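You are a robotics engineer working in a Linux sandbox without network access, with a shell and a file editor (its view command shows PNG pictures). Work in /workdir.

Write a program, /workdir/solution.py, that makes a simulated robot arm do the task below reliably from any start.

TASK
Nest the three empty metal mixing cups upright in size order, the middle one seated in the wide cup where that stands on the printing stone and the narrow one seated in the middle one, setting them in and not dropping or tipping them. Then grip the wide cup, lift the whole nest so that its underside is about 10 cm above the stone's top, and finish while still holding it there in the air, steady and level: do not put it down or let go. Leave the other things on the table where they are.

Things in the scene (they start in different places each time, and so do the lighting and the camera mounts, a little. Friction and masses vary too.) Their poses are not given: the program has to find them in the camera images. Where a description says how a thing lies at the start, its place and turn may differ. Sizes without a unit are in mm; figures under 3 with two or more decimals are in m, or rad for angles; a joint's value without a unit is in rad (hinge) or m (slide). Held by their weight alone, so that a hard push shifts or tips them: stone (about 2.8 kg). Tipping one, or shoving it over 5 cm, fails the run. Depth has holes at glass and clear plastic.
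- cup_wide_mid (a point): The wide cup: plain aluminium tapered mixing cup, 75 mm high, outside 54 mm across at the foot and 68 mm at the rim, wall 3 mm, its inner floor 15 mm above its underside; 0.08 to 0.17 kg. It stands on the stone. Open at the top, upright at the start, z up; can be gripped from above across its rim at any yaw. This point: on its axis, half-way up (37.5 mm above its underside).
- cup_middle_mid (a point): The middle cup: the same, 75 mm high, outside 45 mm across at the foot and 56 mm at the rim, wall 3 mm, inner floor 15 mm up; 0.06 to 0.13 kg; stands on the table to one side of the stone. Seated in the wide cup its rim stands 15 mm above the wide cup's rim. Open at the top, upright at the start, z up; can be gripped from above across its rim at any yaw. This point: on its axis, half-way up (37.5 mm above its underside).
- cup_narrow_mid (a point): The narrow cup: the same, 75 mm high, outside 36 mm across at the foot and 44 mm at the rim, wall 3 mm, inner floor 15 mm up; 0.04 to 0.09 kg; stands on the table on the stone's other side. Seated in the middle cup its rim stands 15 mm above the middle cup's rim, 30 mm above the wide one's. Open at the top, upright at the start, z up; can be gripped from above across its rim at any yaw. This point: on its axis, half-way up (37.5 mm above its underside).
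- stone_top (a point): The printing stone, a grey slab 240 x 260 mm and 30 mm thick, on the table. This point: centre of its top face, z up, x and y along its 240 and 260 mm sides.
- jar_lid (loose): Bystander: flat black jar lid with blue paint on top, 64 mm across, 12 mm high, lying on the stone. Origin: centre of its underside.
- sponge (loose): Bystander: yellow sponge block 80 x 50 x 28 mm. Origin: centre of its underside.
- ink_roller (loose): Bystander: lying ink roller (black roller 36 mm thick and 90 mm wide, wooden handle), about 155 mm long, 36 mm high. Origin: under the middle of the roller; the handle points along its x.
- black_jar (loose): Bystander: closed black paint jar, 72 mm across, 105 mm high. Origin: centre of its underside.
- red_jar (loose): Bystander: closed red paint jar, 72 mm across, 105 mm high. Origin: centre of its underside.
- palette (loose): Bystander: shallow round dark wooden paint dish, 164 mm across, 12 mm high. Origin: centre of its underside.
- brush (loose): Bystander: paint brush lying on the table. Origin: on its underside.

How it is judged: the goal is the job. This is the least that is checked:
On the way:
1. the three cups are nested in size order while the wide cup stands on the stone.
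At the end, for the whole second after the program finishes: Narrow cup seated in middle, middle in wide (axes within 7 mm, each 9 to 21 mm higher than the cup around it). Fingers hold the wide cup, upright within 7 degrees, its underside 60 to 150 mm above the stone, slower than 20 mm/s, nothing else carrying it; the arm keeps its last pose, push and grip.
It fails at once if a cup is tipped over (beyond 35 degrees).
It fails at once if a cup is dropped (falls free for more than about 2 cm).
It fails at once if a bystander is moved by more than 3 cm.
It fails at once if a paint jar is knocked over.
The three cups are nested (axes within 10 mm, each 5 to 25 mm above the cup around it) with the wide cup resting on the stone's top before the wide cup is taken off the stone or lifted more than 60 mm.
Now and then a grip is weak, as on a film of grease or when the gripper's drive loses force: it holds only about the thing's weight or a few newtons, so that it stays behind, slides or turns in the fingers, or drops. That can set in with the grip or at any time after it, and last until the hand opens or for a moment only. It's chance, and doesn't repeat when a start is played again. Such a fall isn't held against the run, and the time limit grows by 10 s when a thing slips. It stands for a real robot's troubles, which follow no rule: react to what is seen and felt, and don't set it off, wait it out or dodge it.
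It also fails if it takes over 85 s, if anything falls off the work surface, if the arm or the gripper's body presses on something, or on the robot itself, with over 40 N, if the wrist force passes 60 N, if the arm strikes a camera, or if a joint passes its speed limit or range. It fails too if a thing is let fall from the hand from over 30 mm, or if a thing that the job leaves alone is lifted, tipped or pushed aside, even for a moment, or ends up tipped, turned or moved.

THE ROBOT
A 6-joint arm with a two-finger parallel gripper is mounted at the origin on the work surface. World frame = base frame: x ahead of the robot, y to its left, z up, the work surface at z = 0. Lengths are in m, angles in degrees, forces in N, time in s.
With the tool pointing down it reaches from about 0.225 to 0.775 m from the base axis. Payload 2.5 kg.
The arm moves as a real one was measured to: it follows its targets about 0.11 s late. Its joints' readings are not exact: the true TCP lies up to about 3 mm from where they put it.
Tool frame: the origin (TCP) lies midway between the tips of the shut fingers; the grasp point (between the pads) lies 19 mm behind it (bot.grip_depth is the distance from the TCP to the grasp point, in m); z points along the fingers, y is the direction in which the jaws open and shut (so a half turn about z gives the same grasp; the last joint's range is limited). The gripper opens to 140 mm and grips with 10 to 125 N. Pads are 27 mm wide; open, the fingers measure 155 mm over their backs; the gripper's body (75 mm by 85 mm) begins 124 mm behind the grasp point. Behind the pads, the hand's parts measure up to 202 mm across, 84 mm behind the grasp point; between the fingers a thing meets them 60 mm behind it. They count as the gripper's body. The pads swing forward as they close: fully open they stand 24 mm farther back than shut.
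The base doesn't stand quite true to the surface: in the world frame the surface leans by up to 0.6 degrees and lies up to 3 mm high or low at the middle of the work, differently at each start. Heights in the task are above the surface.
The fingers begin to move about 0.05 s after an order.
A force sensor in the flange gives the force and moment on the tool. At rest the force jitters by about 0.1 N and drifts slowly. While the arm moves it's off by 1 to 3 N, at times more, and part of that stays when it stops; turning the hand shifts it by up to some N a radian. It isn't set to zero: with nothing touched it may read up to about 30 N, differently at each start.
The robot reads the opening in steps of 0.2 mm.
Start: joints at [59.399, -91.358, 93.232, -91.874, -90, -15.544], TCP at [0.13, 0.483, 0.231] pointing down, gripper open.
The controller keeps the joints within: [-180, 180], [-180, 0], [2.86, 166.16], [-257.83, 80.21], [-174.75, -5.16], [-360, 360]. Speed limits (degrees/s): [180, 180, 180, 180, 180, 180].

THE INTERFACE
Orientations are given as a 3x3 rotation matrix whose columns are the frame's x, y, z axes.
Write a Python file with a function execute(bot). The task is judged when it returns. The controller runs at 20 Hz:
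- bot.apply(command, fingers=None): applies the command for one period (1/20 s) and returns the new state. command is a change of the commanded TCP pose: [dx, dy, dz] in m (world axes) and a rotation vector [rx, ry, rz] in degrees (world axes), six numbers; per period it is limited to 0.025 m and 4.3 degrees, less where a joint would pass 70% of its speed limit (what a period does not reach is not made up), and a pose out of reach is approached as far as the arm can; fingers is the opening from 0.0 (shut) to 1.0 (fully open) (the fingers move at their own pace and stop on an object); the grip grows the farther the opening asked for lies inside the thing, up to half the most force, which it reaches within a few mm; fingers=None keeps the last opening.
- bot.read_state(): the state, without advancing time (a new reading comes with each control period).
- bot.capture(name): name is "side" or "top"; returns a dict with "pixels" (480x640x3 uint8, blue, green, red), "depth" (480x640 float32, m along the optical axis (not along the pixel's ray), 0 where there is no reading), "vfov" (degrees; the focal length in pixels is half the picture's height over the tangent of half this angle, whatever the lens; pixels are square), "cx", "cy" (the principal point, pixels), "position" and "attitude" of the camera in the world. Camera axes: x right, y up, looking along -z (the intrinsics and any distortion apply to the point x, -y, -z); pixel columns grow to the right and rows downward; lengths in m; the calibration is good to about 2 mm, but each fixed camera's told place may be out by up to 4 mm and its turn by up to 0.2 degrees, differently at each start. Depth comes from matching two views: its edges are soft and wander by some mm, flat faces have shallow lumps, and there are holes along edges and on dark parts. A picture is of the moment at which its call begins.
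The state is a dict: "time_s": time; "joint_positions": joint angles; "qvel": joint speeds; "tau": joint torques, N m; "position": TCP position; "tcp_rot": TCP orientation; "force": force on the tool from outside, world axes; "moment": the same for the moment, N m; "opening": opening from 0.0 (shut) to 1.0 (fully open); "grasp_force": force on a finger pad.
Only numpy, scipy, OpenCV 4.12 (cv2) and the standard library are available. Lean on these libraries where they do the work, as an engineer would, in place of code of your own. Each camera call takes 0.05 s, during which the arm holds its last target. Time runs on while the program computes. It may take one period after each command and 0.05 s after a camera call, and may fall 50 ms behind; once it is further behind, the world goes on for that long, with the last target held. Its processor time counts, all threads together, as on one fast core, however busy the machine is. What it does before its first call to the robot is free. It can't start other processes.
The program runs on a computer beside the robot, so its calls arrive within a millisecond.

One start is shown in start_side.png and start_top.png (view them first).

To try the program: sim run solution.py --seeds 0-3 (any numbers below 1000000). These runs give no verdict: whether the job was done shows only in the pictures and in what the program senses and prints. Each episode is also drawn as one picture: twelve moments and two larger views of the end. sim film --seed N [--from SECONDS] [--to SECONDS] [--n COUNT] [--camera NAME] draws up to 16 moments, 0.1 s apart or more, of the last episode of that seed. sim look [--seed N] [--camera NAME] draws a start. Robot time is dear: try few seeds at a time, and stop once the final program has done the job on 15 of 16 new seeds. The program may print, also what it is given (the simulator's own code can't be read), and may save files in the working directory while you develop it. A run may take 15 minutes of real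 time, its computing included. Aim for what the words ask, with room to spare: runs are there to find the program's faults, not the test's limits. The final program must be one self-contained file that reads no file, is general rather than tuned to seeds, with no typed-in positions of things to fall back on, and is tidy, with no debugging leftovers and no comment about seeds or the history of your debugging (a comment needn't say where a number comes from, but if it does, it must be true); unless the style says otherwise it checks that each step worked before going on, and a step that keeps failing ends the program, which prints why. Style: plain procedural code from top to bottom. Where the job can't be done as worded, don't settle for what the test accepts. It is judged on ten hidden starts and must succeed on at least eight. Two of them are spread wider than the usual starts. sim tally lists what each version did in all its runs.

View /workdir/start_side.png

View /workdir/start_top.png

```bash
cd /workdir; ls -la; sim --help; sim run --help; sim film --help; sim look --help; nproc; python3 -c "import cv2,scipy,numpy;print(cv2.__version__,scipy.__version__,numpy.__version__)"
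```

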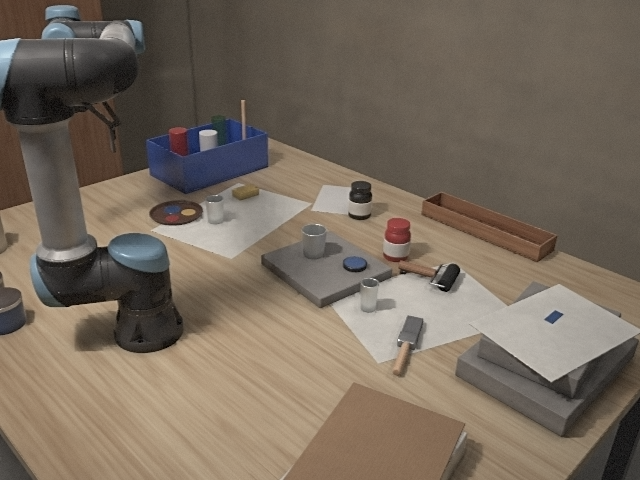

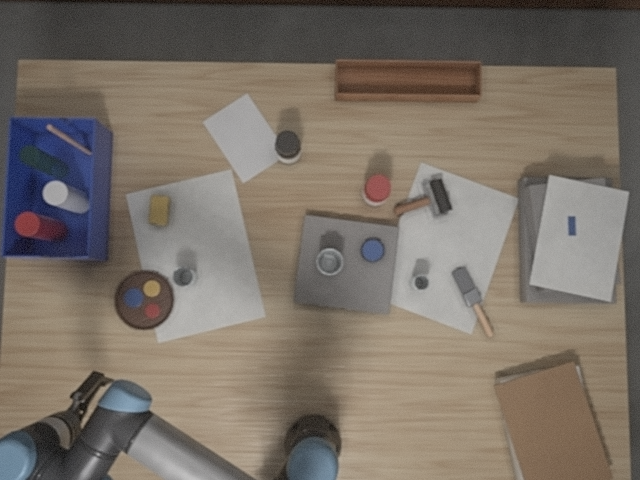

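```text
total 852
drwxr-xr-x  3 agent agent   4096 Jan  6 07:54 .
drwxr-xr-x 23 root  root    4096 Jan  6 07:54 ..
drwxr-xr-x  2 agent agent   4096 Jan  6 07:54 pics
-rw-r--r--  1 agent agent 418169 Jan  1  1970 start_side.png
-rw-r--r--  1 agent agent 435270 Jan  1  1970 start_top.png
usage: sim [-h] {run,look,film,tally} ...

positional arguments:
  {run,look,film,tally}

options:
  -h, --help            show this help message and exit
usage: sim run [-h] [--seeds SEEDS] [--film] program

positional arguments:
  program

options:
  -h, --help     show this help message and exit
  --seeds SEEDS
  --film
usage: sim film [-h] [--seed SEED] [--from START] [--to STOP] [--n N]
                [--camera CAMERA]

options:
  -h, --help       show this help message and exit
  --seed SEED
  --from START
  --to STOP
  --n N
  --camera CAMERA
usage: sim look [-h] [--seed SEED] [--camera CAMERA]

options:
  -h, --help       show this help message and exit
  --seed SEED
  --camera CAMERA
4
4.12.0 1.16.1 2.3.5
```

```bash
cd /workdir; mkdir -p data; cat > probe.py <<'E'
import numpy as np, pickle, time, os
def execute(bot):
    s=bot.read_state(); print(s, bot.grip_depth, [a for a in dir(bot) if not a.startswith('_')])
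    d={'top':[],'side':[]}
    for i in range(6):
        for n in d: d[n].append(bot.capture(n))
    print(bot.read_state()['time_s'])
    for n in d: print({k:v for k,v in d[n][0].items() if k not in('pixels','depth')})
    pickle.dump(d,open('data/p_%d.pkl'%int(time.time()*1000),'wb'))
E
sim run probe.py --seeds 0-3; ls data pics
```

```text
seed 0: ran (1.9 s)
  peaks (forces smoothed over 0.04 s; joint_speed as a share of its limit): {'wrist_N': 0.02, 'joint_speed': 0.0}
  printed:
    {'time_s': 0.0, 'joint_positions': array([ 59.39807625, -91.35812043,  93.23237997, -91.87378245,
           -90.00021046, -15.5454909 ]), 'qvel': array([ 0.0209237 , -0.01759674, -0.04353006, -0.00947496, -0.04195844,
           -0.00775479]), 'tau': array([ 3.63595319e-02, -2.26842039e+01, -2.36840632e+01, -2.66896828e+00,
           -1.00380355e-02,  1.58935982e-02]), 'position': array([0.1298904 , 0.48283829, 0.23119296]), 'tcp_rot': array([[ 2.59770297e-01,  9.65670437e-01, -1.07730488e-06],
           [ 9.65670437e-01, -2.59770297e-01, -9.03699968e-06],
           [-9.00661524e-06,  1.30722262e-06, -1.00000000e+00]]), 'force': array([  5.10052412,   9.27740401, -15.50610979]), 'moment': array([ 0.23833165, -0.30343673, -0.10250207]), 'grasp_force': 0.0, 'opening': 0.9995571428571428} 0.0188 ['PlanningError', 'apply', 'capture', 'grip_depth', 'read_state']
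    0.6
    {'vfov': 47.21545711083995, 'cx': 311.0627893496952, 'cy': 244.4688047847266, 'position': array([ 0.41026505, -0.01510049,  1.48716224]), 'attitude': array([[-0.0059281 ,  0.99627797, -0.08599452],
           [-0.99997418, -0.00625537, -0.00353683],
           [-0.00406159,  0.08597134,  0.99628933]])}
    {'vfov': 41.95661909012538, 'cx': 323.79129066344973, 'cy': 233.57660961491527, 'position': array([-0.54229822, -1.06519178,  0.86035515]), 'attitude': array([[ 0.7015369 ,  0.32730161, -0.63302419],
           [-0.71261158,  0.32910274, -0.61957737],
           [ 0.00554133,  0.88575676,  0.46411663]])}
seed 1: ran (1.9 s)
  peaks (forces smoothed over 0.04 s; joint_speed as a share of its limit): {'wrist_N': 0.02, 'joint_speed': 0.0}
  printed:
    {'time_s': 0.0, 'joint_positions': array([ 59.3987638 , -91.35812043,  93.23169242, -91.87378245,
           -90.00021046, -15.5441158 ]), 'qvel': array([-0.00357683,  0.01190258, -0.03957694,  0.01329567,  0.07318257,
            0.04750104]), 'tau': array([ -0.19827013, -22.33274023, -23.68917372,  -2.68071597,
             0.0264606 ,   0.03693912]), 'position': array([0.12988678, 0.48284353, 0.23119886]), 'tcp_rot': array([[ 2.59781885e-01,  9.65667320e-01,  5.03152340e-06],
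           [ 9.65667320e-01, -2.59781885e-01,  1.29175992e-06],
           [ 2.55450898e-06,  4.52320189e-06, -1.00000000e+00]]), 'force': array([ 1.23629277, -9.21931057, -4.00857503]), 'moment': array([-0.09789328,  0.03328334, -0.09690126]), 'grasp_force': 0.0, 'opening': 0.9995571428571428} 0.0188 ['PlanningError', 'apply', 'capture', 'grip_depth', 'read_state']
    0.6
    {'vfov': 47.21545711083995, 'cx': 311.0627893496952, 'cy': 244.4688047847266, 'position': array([0.40746422, 0.00382129, 1.5080843 ]), 'attitude': array([[-2.02024516e-02,  9.96148331e-01, -8.53250427e-02],
           [-9.99794889e-01, -2.02506805e-02,  3.00336462e-04],
           [-1.42871051e-03,  8.53136092e-02,  9.96353124e-01]])}
    {'vfov': 41.95661909012538, 'cx': 323.79129066344973, 'cy': 233.57660961491527, 'position': array([-0.53562821, -1.04536714,  0.8868578 ]), 'attitude': array([[ 0.68883117,  0.36570803, -0.62591473],
           [-0.72436124,  0.31328382, -0.61412869],
           [-0.02850283,  0.87641935,  0.48070438]])}
seed 2: ran (1.9 s)
  peaks (forces smoothed over 0.04 s; joint_speed as a share of its limit): {'wrist_N': 0.02, 'joint_speed': 0.0}
  printed:
    {'time_s': 0.0, 'joint_positions': array([ 59.39945135, -91.35812043,  93.23237997, -91.87378245,
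           -90.00021046, -15.5441158 ]), 'qvel': array([-0.0199857 , -0.01634922,  0.01644772,  0.01542688,  0.04716624,
           -0.04870638]), 'tau': array([ 9.55876840e-02, -2.28653308e+01, -2.36786583e+01, -2.66514673e+00,
           -4.48539079e-03, -2.85799384e-02]), 'position': array([0.12987881, 0.48284141, 0.23119296]), 'tcp_rot': array([[ 2.59770297e-01,  9.65670437e-01, -1.07708799e-06],
           [ 9.65670437e-01, -2.59770297e-01, -9.03702553e-06],
           [-9.00658386e-06,  1.30743878e-06, -1.00000000e+00]]), 'force': array([ -0.38605387,  -3.20490441, -13.40669277]), 'moment': array([ 0.10008999,  0.18948579, -0.04729561]), 'grasp_force': 0.0, 'opening': 0.9995571428571428} 0.0188 ['PlanningError', 'apply', 'capture', 'grip_depth', 'read_state']
    0.6
    {'vfov': 47.21545711083995, 'cx': 311.0627893496952, 'cy': 244.4688047847266, 'position': array([0.40199443, 0.0104303 , 1.50954385]), 'attitude': array([[ 0.01488373,  0.99566916, -0.0917682 ],
           [-0.99978045,  0.01617304,  0.01332198],
           [ 0.01474845,  0.09154977,  0.99569128]])}
    {'vfov': 41.95661909012538, 'cx': 323.79129066344973, 'cy': 233.57660961491527, 'position': array([-0.54878586, -1.04935329,  0.88923801]), 'attitude': array([[ 0.69030067,  0.34178215, -0.63770679],
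           [-0.72349875,  0.33323731, -0.60456799],
           [ 0.00587715,  0.87871375,  0.4773129 ]])}
seed 3: ran (1.9 s)
  peaks (forces smoothed over 0.04 s; joint_speed as a share of its limit): {'wrist_N': 0.02, 'joint_speed': 0.0}
  printed:
    {'time_s': 0.0, 'joint_positions': array([ 59.3987638 , -91.35812043,  93.23169242, -91.87378245,
           -89.99952291, -15.5441158 ]), 'qvel': array([-0.03224739,  0.02334206, -0.01108736,  0.04780917, -0.04859294,
           -0.02396119]), 'tau': array([ 2.76834057e-01, -2.29527079e+01, -2.36855358e+01, -2.61942720e+00,
            3.14215326e-02, -5.63896116e-03]), 'position': array([0.12988323, 0.48284563, 0.23119886]), 'tcp_rot': array([[ 2.59781885e-01,  9.65667320e-01, -5.29724912e-06],
           [ 9.65667320e-01, -2.59781885e-01,  7.40047976e-06],
           [ 5.77027209e-06, -7.03789095e-06, -1.00000000e+00]]), 'force': array([4.49296391, 0.2386376 , 0.92098463]), 'moment': array([ 0.00495196, -0.06022381, -0.02826256]), 'grasp_force': 0.0, 'opening': 0.9995571428571428} 0.0188 ['PlanningError', 'apply', 'capture', 'grip_depth', 'read_state']
    0.6
    {'vfov': 47.21545711083995, 'cx': 311.0627893496952, 'cy': 244.4688047847266, 'position': array([ 4.02925676e-01, -3.63164140e-04,  1.50808912e+00]), 'attitude': array([[ 0.02339557,  0.9968533 , -0.07573736],
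           [-0.99967911,  0.02259126, -0.01145922],
           [-0.00971216,  0.07598115,  0.99706195]])}
    {'vfov': 41.95661909012538, 'cx': 323.79129066344973, 'cy': 233.57660961491527, 'position': array([-0.57134284, -1.04091128,  0.84695917]), 'attitude': array([[ 0.69079061,  0.32069651, -0.64804482],
           [-0.72287717,  0.32617976, -0.60914314],
           [ 0.01602903,  0.88924716,  0.4571461 ]])}
4 run
data:
p_1799222171702.pkl
p_1799222172105.pkl
p_1799222172203.pkl
p_1799222172505.pkl

pics:
```

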